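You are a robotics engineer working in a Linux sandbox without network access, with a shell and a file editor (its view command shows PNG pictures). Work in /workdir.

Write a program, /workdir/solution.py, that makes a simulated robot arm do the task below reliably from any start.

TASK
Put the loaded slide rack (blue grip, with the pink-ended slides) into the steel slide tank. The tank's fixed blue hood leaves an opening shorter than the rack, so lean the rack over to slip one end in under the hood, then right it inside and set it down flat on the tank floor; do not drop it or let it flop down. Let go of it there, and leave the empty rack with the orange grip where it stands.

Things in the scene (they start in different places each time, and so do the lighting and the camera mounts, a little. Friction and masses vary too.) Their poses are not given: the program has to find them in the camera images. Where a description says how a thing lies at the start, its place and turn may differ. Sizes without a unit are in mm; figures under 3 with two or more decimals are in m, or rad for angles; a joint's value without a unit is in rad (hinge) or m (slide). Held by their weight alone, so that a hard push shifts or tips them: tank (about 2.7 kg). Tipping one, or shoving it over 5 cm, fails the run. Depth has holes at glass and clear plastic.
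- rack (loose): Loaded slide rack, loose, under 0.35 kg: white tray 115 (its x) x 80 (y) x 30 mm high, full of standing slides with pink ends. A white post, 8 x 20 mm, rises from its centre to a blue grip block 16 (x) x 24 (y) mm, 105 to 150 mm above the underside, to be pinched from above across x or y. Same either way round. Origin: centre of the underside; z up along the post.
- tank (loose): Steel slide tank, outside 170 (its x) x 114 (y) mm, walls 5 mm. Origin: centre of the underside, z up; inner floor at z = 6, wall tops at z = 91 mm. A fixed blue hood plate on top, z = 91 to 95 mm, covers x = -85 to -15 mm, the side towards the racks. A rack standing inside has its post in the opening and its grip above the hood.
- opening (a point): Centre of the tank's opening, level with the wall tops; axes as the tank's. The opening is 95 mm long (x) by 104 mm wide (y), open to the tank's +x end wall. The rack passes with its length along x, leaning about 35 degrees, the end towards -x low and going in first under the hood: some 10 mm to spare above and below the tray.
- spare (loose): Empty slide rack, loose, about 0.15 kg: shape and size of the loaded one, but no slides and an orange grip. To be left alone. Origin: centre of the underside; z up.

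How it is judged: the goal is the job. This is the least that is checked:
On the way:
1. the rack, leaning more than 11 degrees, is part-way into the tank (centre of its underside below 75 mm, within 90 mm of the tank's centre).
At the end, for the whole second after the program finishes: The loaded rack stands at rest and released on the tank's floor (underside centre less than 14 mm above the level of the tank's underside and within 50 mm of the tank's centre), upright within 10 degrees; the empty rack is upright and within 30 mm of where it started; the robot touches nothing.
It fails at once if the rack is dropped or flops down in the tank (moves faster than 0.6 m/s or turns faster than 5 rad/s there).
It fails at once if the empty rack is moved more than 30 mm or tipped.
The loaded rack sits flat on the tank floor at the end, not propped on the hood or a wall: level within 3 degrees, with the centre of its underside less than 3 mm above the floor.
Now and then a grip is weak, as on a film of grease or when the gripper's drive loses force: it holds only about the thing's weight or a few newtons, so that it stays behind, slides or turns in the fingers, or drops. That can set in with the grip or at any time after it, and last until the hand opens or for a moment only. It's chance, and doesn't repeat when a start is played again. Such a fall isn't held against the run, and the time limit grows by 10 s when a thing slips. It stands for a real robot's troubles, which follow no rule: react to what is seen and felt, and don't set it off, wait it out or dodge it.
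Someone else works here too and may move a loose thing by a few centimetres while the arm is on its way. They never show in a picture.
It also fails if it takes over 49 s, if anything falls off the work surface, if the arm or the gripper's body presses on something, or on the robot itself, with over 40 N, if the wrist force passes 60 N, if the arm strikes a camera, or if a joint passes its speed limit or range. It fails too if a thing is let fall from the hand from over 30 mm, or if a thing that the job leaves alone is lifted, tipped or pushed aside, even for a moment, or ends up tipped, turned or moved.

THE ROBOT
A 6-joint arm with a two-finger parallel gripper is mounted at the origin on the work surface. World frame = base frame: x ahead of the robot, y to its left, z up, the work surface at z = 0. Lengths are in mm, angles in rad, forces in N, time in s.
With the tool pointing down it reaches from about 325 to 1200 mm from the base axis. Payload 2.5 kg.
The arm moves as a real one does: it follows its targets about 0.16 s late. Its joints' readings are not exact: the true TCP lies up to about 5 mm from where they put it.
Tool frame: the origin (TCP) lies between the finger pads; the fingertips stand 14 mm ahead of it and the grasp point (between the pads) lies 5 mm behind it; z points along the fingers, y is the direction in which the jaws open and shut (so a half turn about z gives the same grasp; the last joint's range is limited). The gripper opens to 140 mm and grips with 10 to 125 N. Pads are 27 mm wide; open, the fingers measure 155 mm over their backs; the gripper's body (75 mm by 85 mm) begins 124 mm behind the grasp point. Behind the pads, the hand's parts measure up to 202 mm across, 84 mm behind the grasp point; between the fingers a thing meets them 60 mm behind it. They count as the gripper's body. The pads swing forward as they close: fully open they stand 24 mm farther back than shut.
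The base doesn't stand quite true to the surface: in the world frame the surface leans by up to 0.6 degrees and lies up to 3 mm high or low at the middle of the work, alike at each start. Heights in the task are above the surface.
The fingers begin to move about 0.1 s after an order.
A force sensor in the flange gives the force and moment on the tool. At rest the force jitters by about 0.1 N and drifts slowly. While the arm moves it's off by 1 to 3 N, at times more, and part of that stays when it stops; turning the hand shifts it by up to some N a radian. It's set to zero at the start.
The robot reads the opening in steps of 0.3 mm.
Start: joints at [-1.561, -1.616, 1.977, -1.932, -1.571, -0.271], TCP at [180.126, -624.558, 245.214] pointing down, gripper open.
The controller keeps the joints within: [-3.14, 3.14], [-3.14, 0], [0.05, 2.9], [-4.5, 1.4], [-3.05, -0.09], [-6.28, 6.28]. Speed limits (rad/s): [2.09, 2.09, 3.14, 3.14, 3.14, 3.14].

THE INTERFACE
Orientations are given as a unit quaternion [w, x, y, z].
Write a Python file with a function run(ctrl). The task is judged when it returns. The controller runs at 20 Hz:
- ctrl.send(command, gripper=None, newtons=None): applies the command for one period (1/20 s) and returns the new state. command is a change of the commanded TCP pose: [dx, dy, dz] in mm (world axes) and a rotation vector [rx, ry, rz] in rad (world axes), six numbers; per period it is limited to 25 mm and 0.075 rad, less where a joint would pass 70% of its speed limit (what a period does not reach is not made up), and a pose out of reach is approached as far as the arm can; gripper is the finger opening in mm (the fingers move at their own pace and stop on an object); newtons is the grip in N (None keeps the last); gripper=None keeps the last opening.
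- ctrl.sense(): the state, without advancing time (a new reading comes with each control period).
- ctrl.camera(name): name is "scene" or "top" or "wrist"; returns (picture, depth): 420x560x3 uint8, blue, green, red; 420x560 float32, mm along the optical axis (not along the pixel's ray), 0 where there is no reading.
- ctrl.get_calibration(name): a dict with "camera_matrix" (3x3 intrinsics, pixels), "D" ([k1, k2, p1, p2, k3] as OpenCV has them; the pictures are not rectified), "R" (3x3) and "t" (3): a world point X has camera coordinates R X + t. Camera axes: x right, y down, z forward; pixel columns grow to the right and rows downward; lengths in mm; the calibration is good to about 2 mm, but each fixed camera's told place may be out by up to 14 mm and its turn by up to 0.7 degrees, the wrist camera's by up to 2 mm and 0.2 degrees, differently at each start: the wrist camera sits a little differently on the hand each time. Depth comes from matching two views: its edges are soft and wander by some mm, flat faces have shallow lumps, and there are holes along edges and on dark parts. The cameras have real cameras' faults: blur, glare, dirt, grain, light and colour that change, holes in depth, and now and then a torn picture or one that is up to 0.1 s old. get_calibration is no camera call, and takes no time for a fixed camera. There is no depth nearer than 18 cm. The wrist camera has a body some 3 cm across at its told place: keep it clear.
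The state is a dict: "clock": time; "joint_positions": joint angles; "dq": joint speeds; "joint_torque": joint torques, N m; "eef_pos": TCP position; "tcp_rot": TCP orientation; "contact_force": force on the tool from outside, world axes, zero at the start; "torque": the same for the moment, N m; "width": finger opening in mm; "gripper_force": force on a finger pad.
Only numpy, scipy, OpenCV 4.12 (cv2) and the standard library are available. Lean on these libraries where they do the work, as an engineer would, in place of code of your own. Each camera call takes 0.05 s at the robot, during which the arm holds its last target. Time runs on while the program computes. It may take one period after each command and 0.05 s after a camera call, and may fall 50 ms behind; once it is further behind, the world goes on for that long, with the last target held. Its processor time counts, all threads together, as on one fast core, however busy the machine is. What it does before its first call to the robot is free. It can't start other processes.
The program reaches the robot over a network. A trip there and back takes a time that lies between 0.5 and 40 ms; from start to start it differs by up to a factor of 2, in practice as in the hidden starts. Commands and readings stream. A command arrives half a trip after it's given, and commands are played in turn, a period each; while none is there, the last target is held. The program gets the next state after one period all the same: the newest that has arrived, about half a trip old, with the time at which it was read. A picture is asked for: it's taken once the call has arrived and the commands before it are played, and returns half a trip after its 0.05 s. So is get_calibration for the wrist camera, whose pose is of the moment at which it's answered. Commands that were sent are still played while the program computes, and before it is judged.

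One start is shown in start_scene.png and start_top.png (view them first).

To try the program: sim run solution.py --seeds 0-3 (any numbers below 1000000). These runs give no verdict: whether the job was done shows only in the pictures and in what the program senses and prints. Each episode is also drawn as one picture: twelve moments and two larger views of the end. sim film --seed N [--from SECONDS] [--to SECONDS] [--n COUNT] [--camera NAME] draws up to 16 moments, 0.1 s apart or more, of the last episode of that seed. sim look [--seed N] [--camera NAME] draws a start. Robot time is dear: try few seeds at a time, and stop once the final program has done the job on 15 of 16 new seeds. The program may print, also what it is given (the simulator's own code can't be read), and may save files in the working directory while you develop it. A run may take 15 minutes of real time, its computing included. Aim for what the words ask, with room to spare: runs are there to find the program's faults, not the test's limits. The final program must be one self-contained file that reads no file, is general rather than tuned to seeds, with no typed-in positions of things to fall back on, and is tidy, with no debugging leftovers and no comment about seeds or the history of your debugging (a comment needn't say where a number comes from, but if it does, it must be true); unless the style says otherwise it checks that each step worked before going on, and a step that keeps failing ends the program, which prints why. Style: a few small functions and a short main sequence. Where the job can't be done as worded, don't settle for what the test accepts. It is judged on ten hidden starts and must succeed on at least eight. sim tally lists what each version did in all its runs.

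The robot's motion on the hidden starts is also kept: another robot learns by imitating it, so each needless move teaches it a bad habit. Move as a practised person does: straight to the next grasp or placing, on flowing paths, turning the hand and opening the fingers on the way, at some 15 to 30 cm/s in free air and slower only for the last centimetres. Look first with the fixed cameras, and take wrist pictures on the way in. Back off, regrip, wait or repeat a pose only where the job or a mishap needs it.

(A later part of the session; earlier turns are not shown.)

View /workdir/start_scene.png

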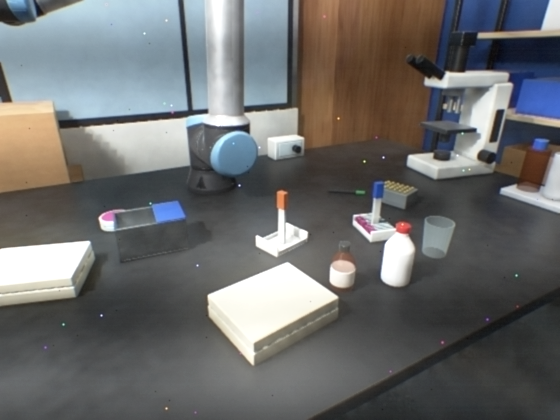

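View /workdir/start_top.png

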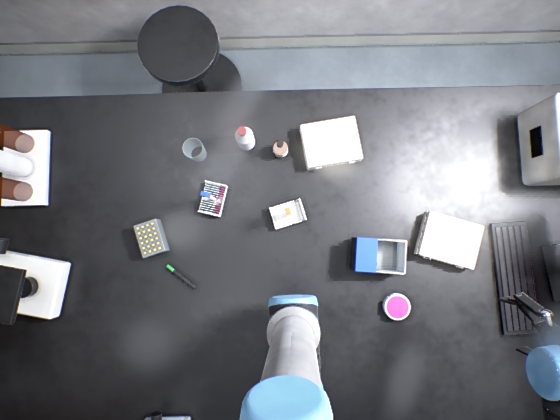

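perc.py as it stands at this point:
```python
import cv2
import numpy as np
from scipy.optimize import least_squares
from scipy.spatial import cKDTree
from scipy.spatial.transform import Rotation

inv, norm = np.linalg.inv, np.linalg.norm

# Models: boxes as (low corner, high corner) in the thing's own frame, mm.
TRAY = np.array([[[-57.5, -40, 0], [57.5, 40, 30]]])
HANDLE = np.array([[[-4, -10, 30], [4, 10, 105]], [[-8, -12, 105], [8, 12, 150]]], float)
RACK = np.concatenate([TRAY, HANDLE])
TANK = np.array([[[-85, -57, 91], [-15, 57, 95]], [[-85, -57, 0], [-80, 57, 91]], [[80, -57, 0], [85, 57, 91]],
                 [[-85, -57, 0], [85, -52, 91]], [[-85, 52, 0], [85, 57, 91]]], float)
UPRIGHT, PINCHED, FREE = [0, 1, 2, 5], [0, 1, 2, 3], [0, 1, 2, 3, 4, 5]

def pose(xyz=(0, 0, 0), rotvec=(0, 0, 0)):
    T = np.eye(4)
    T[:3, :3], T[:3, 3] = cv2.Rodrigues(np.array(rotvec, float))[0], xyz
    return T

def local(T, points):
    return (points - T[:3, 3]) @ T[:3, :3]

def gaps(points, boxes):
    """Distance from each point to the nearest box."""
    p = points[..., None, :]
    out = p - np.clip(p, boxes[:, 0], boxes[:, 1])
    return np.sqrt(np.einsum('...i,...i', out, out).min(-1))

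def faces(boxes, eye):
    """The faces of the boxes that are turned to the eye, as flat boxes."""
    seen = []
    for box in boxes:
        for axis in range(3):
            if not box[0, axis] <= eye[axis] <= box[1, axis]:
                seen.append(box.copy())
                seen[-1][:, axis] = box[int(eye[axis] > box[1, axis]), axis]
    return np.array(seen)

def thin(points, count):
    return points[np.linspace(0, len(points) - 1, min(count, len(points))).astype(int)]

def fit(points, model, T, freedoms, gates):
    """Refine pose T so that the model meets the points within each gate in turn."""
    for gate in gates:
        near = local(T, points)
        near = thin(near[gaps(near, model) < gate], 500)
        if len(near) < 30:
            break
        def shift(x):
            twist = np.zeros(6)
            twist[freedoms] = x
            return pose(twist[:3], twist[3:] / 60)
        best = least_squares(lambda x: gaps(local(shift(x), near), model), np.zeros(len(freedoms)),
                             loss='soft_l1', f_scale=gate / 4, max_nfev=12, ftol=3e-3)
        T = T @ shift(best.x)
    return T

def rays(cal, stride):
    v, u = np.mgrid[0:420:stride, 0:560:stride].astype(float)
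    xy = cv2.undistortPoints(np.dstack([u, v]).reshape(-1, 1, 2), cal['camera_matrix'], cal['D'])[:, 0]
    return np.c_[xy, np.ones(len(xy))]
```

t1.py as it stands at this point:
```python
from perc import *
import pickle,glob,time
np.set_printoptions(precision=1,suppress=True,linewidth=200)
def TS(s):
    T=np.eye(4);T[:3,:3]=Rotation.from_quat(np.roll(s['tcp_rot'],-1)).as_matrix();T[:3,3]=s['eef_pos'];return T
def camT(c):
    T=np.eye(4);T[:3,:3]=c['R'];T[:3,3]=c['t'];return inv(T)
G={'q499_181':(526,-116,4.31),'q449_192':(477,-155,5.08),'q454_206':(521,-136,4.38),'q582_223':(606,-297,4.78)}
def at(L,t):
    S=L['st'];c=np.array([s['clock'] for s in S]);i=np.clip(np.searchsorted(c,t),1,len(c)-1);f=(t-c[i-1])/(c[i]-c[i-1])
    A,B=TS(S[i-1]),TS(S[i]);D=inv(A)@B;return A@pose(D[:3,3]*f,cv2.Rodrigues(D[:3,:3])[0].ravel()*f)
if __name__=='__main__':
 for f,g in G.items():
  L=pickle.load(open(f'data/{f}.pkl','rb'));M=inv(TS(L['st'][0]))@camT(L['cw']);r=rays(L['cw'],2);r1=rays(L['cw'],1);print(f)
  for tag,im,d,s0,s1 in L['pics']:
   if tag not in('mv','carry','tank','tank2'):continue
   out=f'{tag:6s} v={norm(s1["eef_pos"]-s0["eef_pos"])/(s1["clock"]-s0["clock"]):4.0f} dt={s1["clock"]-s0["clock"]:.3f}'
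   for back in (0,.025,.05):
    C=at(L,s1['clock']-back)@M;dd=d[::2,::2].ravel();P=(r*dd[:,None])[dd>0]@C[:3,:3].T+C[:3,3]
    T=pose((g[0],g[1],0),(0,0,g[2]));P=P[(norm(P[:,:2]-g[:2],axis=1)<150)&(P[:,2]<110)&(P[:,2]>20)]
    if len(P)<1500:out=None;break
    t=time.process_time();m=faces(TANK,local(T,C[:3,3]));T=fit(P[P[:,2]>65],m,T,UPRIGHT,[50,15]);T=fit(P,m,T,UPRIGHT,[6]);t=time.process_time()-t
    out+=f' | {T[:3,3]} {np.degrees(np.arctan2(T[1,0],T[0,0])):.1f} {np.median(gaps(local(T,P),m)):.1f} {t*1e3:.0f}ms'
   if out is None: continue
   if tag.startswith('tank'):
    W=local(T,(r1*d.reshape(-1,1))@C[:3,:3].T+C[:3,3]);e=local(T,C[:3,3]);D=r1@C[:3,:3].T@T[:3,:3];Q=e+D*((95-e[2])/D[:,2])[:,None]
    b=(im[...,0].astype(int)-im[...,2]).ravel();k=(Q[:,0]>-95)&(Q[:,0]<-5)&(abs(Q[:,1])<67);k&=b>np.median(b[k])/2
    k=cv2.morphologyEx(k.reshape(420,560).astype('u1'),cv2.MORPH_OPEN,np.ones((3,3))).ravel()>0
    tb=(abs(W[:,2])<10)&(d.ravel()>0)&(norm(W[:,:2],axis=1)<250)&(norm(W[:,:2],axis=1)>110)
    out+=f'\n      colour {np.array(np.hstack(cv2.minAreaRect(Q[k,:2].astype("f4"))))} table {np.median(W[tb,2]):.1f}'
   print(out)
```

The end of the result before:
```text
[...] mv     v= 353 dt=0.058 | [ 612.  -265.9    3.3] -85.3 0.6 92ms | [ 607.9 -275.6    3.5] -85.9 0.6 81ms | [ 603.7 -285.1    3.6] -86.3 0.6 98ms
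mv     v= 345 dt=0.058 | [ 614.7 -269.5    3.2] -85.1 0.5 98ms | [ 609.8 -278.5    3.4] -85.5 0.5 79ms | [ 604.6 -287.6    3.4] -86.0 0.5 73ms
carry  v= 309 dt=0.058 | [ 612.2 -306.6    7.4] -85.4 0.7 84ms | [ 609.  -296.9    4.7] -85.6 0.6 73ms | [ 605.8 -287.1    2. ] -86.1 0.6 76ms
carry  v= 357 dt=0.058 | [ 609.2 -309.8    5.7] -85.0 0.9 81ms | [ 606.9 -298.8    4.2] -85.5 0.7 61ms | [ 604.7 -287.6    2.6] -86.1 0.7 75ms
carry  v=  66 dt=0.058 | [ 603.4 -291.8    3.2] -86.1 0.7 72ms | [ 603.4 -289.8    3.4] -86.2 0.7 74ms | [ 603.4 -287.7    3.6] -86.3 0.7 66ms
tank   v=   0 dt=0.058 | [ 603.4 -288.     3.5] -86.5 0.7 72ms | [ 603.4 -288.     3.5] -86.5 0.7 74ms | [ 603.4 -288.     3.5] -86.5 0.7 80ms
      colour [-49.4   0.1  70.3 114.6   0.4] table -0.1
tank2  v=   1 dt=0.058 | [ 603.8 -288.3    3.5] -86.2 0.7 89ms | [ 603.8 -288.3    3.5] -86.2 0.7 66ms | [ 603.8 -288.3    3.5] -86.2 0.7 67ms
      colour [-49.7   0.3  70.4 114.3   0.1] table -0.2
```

```bash
cd /workdir; python3 - <<'E'
s=open('perc.py').read()
a=s.index('def fit(');b=s.index('def rays')
s=s[:a]+'''def fit(points, model, T, freedoms, gates):
    """Refine pose T by point-to-plane ICP on the points within each gate in turn."""
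    for gate in gates:
        near = thin(points, 3000)
        near = thin(near[gaps(local(T, near), model) < gate], 600)
        for _ in range(6 if len(near) > 30 else 0):
            p = local(T, near)
            out = p[:, None] - np.clip(p[:, None], model[:, 0], model[:, 1])
            out = out[np.arange(len(p)), norm(out, axis=2).argmin(1)]
            gap = norm(out, axis=1)
            normal = out / (gap[:, None] + 1e-6)
            J = np.c_[normal, np.cross(p, normal) / 60][:, freedoms]
            weighted = J.T / np.hypot(1, 4 * gap / gate)
            twist = np.zeros(6)
            twist[freedoms] = np.linalg.solve(weighted @ J + np.eye(len(freedoms)), weighted @ gap)
            T = T @ pose(twist[:3], twist[3:] / 60)
    return T

'''+s[b:]
open('perc.py','w').write(s)
E
OMP_NUM_THREADS=1 python3 t1.py | cut -c1-30,105-200 | head -24
cat > t2.py <<'E'
from t1 import *
rows=[]
for f in G:
  L=pickle.load(open(f'data/{f}.pkl','rb'));M=inv(TS(L['st'][0]))@camT(L['cw']);r=rays(L['cw'],2);print(f)
  grip=[p for p in L['pics'] if p[0]=='grip'][0];H0=TS(grip[4]);R0=H0@pose((0,0,122),(np.pi,0,0))@pose(rotvec=(0,0,np.pi/2))
  for n,(tag,im,d,s0,s1) in enumerate(L['pics']):
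    if n<5:continue
    H=at(L,s1['clock']-.055);C=H@M;dd=d[::2,::2].ravel();P=(r*dd[:,None])[dd>0]@C[:3,:3].T+C[:3,3]
    held=n>=9
    T=H@inv(H0)@R0 if held else R0
    h=local(H,P);P=P[(P[:,2]>10)&~((h[:,2]<20)&(abs(h[:,1])>(6 if held else 25)))];P=P[gaps(local(T,P),RACK)<35]
    m=np.concatenate([TRAY,faces(HANDLE,local(T,C[:3,3]))])
    if len(P)<200: continue
    out=f'{tag:6s} {len(P)}'
    for fr in (UPRIGHT,FREE,[0,1,2,3]):
      t=time.process_time();F=fit(P,m,T,fr,[30,10,5]);t=time.process_time()-t
      D=inv(T)@F;out+=f' | {D[:3,3]} {np.degrees(cv2.Rodrigues(D[:3,:3])[0].ravel())}'
    print(out,f'{t*1e3:.0f}ms')
    if tag in('hover2','tank'):
      q=local(fit(P,m,T,UPRIGHT,[30,10,5]),P);row=[]
      for a,b in((0,2),(1,2),(0,1)):
        o=np.zeros((400,330,3),'u1');px=lambda x,y:(int(165+2.4*x),int((385 if b==2 else 200)-2.4*y))
        for B in RACK:cv2.rectangle(o,px(B[0,a],B[0,b]),px(B[1,a],B[1,b]),(0,0,255))
        for p in q:cv2.circle(o,px(p[a],p[b]),0,(255,255,255))
        row.append(o)
      rows.append(np.hstack(row))
cv2.imwrite('a.png',np.vstack([np.hstack(rows[:2]),np.hstack(rows[3:5]),np.hstack(rows[5:7])]))
E
OMP_NUM_THREADS=1 python3 t2.py
```

View /workdir/a.png

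```text
q499_181
mv     v= 325 dt=0.067 | [ 531 | [ 524.7 -112.9    2.7] -112.5 0.6 36ms
mv     v= 287 dt=0.067 | [ 528 | [ 524.5 -113.     2.6] -112.1 0.5 38ms
mv     v= 221 dt=0.067 | [ 526 | [ 525.2 -113.2    2.4] -112.2 0.5 38ms
mv     v= 134 dt=0.067 | [ 525 | [ 525.3 -113.9    2.4] -112.0 0.5 46ms
mv     v=  33 dt=0.067 | [ 525 | [ 525.4 -114.5    2.4] -112.2 0.5 47ms
carry  v= 175 dt=0.067 | [ 517 | [ 524.  -117.6    2.7] -112.4 0.5 44ms
carry  v= 148 dt=0.067 | [ 523 | [ 523.7 -117.8    1.4] -112.6 0.5 28ms
carry  v=  36 dt=0.067 | [ 523 | [ 523.3 -116.4    1.4] -112.4 0.6 36ms
tank   v=   0 dt=0.067 | [ 523 | [ 523.6 -116.1    1.5] -112.3 0.6 34ms
      colour [-49.5   0.1  71.
tank2  v=   0 dt=0.067 | [ 523 | [ 523.6 -116.     1.5] -112.3 0.5 36ms
      colour [-49.6   0.2  71.
q449_192
mv     v= 311 dt=0.067 | [ 490 [ 483.7 -169.6    3.3] -69.2 0.6 34ms
mv     v= 335 dt=0.067 | [ 490 [ 484.2 -168.3    3.7] -69.3 0.6 36ms
mv     v= 328 dt=0.067 | [ 490 [ 485.6 -169.6    3.7] -69.3 0.5 42ms
mv     v= 291 dt=0.067 | [ 494 [ 490.9 -151.9    3.2] -69.8 0.5 34ms
carry  v= 204 dt=0.058 | [ 483 [ 488.8 -167.4    3. ] -69.3 0.6 28ms
carry  v= 238 dt=0.067 | [ 480 [ 482.8 -191.8    5.5] -71.7 0.7 39ms
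carry  v= 176 dt=0.067 | [ 486 [ 486.  -171.2    4. ] -69.4 0.5 37ms
carry  v=  45 dt=0.067 | [ 485 [ 485.1 -171.9    4. ] -69.4 0.5 42ms
tank   v=   0 dt=0.067 | [ 485 [ 485.3 -172.     4. ] -69.3 0.5 32ms
      colour [-49.8   0.3  70.
q499_181
mv     976 | [-1.5  2.3 -0.2] [ 0.  -0.   0.5] | [-0.8  1.9 -0.2] [-0.3 -0.6  0.4] | [-1.5  1.8 -0.2] [-0.3 -0.  -0. ] 20ms
mv     1029 | [-0.9  2.1 -0. ] [ 0.  -0.  -0.3] | [-0.7  1.5  0.1] [-0.5 -0.4  0.1] | [-0.7  1.6  0.1] [-0.5  0.   0. ] 21ms
hover  1080 | [-1.   2.2  0. ] [ 0.  -0.   0.2] | [-1.1  1.8  0. ] [-0.3  0.2  0.3] | [-0.4  1.8 -0. ] [-0.2 -0.   0. ] 22ms
hover2 1351 | [-0.   1.9 -0. ] [-0.  -0.   0.3] | [-0.1  1.3 -0. ] [-0.3 -0.2  0.3] | [ 0.   1.4 -0. ] [-0.3  0.   0. ] 22ms
grip   1849 | [0.  2.  0.1] [-0.   0.   0.1] | [0.1 1.8 0.1] [-0.1 -0.2  0.1] | [0.  1.9 0.1] [-0.1 -0.   0. ] 21ms
lift   2693 | [-1.5  2.1 -0. ] [-0.  -0.  -0.2] | [-0.2  2.  -0. ] [ 0.   0.  -0.2] | [-0.1  2.1  0. ] [ 0.  0. -0.] 23ms
lift   2579 | [-0.7  2.   0. ] [-0.  -0.  -0.6] | [-0.9  1.7 -0. ] [-0.2  0.7 -0.9] | [-0.9  1.8  0. ] [-0.1 -0.   0. ] 22ms
carry  2600 | [0.6 2.1 0.1] [-0.  0. -0.] | [1.  2.  0.1] [-0.1 -0.6 -0. ] | [0.4 2.1 0.2] [-0.  0. -0.] 27ms
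carry  2602 | [-1.   2.   0.1] [-0.   0.   0.1] | [1.  1.8 0.2] [-0.1 -0.8  0.2] | [0.4 1.7 0.2] [-0.2 -0.  -0. ] 25ms
carry  2626 | [-2.   2.1 -0. ] [ 0.   0.  -0.3] | [-1.8  2.2  0. ] [ 0.   0.5 -0.3] | [-2.4  2.2  0.1] [0. 0. 0.] 23ms
carry  2560 | [-1.8  2.1  0.2] [-0.  -0.  -0.4] | [-2.7  2.   0.4] [-0.1  0.5  0. ] | [-2.   2.2  0.2] [-0.1  0.  -0. ] 22ms
tank   2621 | [0.7 2.1 0. ] [ 0.  -0.  -0.7] | [-0.2  1.8 -0. ] [-0.1  0.4 -0.5] | [0.5 1.9 0. ] [-0.1 -0.  -0. ] 22ms
tank2  2780 | [0.5 1.9 0.1] [ 0.  -0.  -0.3] | [0.9 1.7 0.1] [-0.1 -0.6 -0.2] | [0.3 1.6 0.1] [-0.2 -0.   0. ] 27ms
q449_192
mv     1178 | [-1.   0.6  0.5] [-0.  -0.   0.8] | [-1.5  0.6  0.7] [-0.1  0.5  0.6] | [-0.9  0.3  0.5] [-0.2  0.  -0. ] 24ms
mv     1186 | [-0.1  1.5  0.3] [-0.  -0.   0.8] | [-0.2  1.7  0.3] [0.  0.4 0.2] | [-0.2  1.9  0.2] [ 0.1  0.  -0. ] 19ms
hover  1143 | [-0.1  1.7  0.4] [-0.  -0.  -0.3] | [-0.4  1.6  0.4] [-0.   0.3 -0.3] | [-0.1  1.6  0.4] [-0. -0. -0.] 20ms
hover2 1481 | [-1.5  1.4  0.4] [-0.  -0.   0.6] | [-0.6  1.6  0.2] [0.1 0.7 0.3] | [-0.2  1.6  0.2] [ 0.1  0.  -0. ] 19ms
grip   1919 | [-0.1  1.4  0.5] [ 0.  -0.   0.3] | [-0.5  1.2  0.6] [-0.1  0.4  0.6] | [-0.1  1.3  0.5] [-0.1  0.   0. ] 20ms
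lift   1564 | [  0.2   1.4 -31.2] [ 0.  -0.   0.1] | [  0.2   1.6 -31.1] [0.1 0.1 0.4] | [  0.5   1.6 -31.1] [ 0. -0. -0.] 22ms
lift   219 | [-1.9 -1.1  0.1] [ 0.  -0.   1.6] | [49.9 -6.9 -2.8] [ -3.8 -22.8   7.4] | [ -1.9 -21.   -8.6] [-8.2 -0.   0. ] 12ms
carry  250 | [-1.8 -1.1  3.3] [-0.   0.  -1.3] | [32.7 10.5 -2.2] [  3.3 -16.7  14. ] | [-1.9 -1.1  6.7] [-0. -0.  0.] 12ms
carry  251 | [-6.2 -1.9  0.4] [-0. -0. 10.] | [-8.3  0.8 -1.2] [ 1.3  1.2 11.6] | [-4.9 -6.9  2. ] [-2.5 -0.   0. ] 13ms
tank2  845 | [-37.    6.7 -20.4] [0.  0.  7.8] | [-51.3   8.1 -17.2] [-14.6   4.7  21.8] | [-31.    3.5 -18. ] [10.9  0.   0. ] 19ms
q454_206
mv     986 | [ 0.5  0.7 -0.4] [ 0.   0.  -0.6] | [-2.1  0.7 -0.3] [ 0.1  1.  -0.1] | [-0.5  0.4 -0.4] [-0.  0. -0.] 23ms
mv     1042 | [ 0.1  0.7 -0.5] [-0.  -0.  -0.8] | [ 0.1  1.6 -0.5] [ 0.5  0.2 -0.5] | [ 0.1  1.5 -0.5] [ 0.4 -0.  -0. ] 20ms
hover  1010 | [-1.   1.  -0.4] [ 0.   0.  -0.3] | [-1.2  1.2 -0.4] [ 0.1  0.5 -0.3] | [-1.   1.1 -0.4] [ 0.1  0.  -0. ] 20ms
hover2 1382 | [16.  -7.1 -0.4] [ 0.  -0.  -0.2] | [16.4 -7.1 -0.4] [-0.  -0.4 -0.2] | [16.  -7.1 -0.4] [-0.  0. -0.] 23ms
grip   1831 | [-2.1 -7.5 -0.3] [ 0.   0.  -0.3] | [-1.4 -7.8 -0.2] [-0.2  0.3 -0.9] | [-1.7 -7.6 -0.2] [-0.1 -0.  -0. ] 24ms
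lift   2758 | [-2.1 -7.3 -0.4] [ 0.   0.  -0.1] | [-2.8 -7.2 -0.3] [ 0.   0.4 -0.3] | [-2.5 -7.5 -0.3] [-0.1 -0.  -0. ] 26ms
lift   2643 | [-2.3 -7.3 -0.5] [-0. -0.  0.] | [-1.9 -7.7 -0.4] [-0.2  0.3 -0.6] | [-2.  -7.3 -0.4] [ 0. -0. -0.] 25ms
carry  2634 | [-2.3 -7.  -0.4] [-0.   0.  -0.7] | [-2.8 -6.7 -0.5] [ 0.2  0.3 -0.5] | [-2.6 -6.8 -0.5] [ 0.2 -0.   0. ] 25ms
carry  2642 | [-1.9 -7.6 -0.2] [0.  0.  0.1] | [-2.4 -8.1 -0.2] [-0.3  0.6  0.8] | [-1.9 -8.3 -0.2] [-0.4 -0.   0. ] 25ms
carry  2633 | [-1.7 -7.4 -0.3] [-0.  0.  1.] | [-2.2 -8.2 -0.3] [-0.4  0.6  1.8] | [-1.6 -7.8 -0.3] [-0.2 -0.  -0. ] 23ms
carry  2633 | [-1.1 -7.4 -0.5] [0.  0.  0.2] | [-2.6 -7.1 -0.3] [0.1 0.3 0. ] | [-1.  -7.  -0.4] [ 0.2  0.  -0. ] 23ms
tank   2634 | [-1.7 -7.3 -0.3] [ 0.   0.  -0.1] | [-1.9 -7.  -0.3] [ 0.1  0.4 -0. ] | [-1.7 -7.1 -0.3] [ 0.1  0.  -0. ] 25ms
tank2  3059 | [-0.9 -7.2 -0.3] [-0.   0.  -0.1] | [-1.8 -7.3 -0.3] [-0.   0.7 -0.1] | [-1.1 -7.4 -0.3] [-0.1  0.  -0. ] 23ms
q582_223
mv     1166 | [-0.2  3.   0.8] [0.  0.  0.1] | [-0.3  3.4  6.1] [ 0.1 -0.   0.4] | [-0.2  3.6  1.9] [ 0.4 -0.   0. ] 17ms
mv     1050 | [0.5 2.6 0.3] [0.  0.  0.6] | [-0.2  3.1  0.3] [0.4 0.5 0.8] | [0.5 2.9 0.3] [ 0.2  0.  -0. ] 22ms
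hover  1062 | [1.  2.5 0.3] [ 0.  -0.  -0.5] | [0.9 2.8 0.3] [ 0.2  0.1 -0.3] | [1.  2.9 0.3] [ 0.2 -0.   0. ] 19ms
hover2 1348 | [0.5 2.4 0.5] [0.  0.  0.4] | [0.3 2.8 0.4] [0.3 0.5 0.4] | [1.  2.9 0.4] [ 0.2 -0.  -0. ] 18ms
grip   1882 | [-1.8  1.9  0.4] [ 0.  -0.  -0.1] | [-1.5  2.5  0.4] [0.3 0.4 0.1] | [-0.4  2.5  0.3] [0.4 0.  0. ] 20ms
lift   2659 | [0.2 1.8 0.4] [-0. -0. -1.] | [0.3 2.4 0.5] [ 0.3 -0.1 -0.2] | [-0.2  2.5  0.5] [ 0.3  0.  -0. ] 21ms
lift   2522 | [-0.9  2.   0.2] [0. 0. 1.] | [-0.3  2.8  0.2] [0.5 0.1 0.2] | [-0.6  2.8  0.2] [0.5 0.  0. ] 16ms
carry  2544 | [-0.6  1.9  0.2] [-0.  -0.  -0.5] | [-0.3  2.9  0.2] [ 0.6 -0.1  0.6] | [-0.3  2.7  0.2] [ 0.5 -0.   0. ] 21ms
carry  2531 | [-0.2  1.7  0.2] [-0.   0.  -1.2] | [-1.4  3.   0.3] [0.6 0.1 0.9] | [-0.3  2.9  0.3] [0.6 0.  0. ] 21ms
carry  2523 | [-1.3  1.8  0.1] [-0.  -0.   1.9] | [-0.4  2.9  0.1] [ 0.6 -0.3  0.6] | [-0.6  2.7  0.1] [0.5 0.  0. ] 21ms
carry  2548 | [-1.1  1.8  0.4] [0.  0.  1.9] | [-0.1  2.7  0.4] [ 0.5 -0.   0.6] | [-0.5  2.9  0.4] [ 0.5  0.  -0. ] 15ms
tank   2517 | [-0.5  2.  -0. ] [-0.   0.  -0.4] | [-0.6  3.  -0. ] [ 0.5 -0.1 -0.1] | [-0.9  2.9  0. ] [ 0.5 -0.   0. ] 16ms
tank2  2646 | [-0.8  1.9  0.3] [ 0.  -0.   2.1] | [-0.2  2.6  0.2] [ 0.4 -0.3  0.2] | [-0.1  2.8  0.4] [0.5 0.  0. ] 25ms
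```

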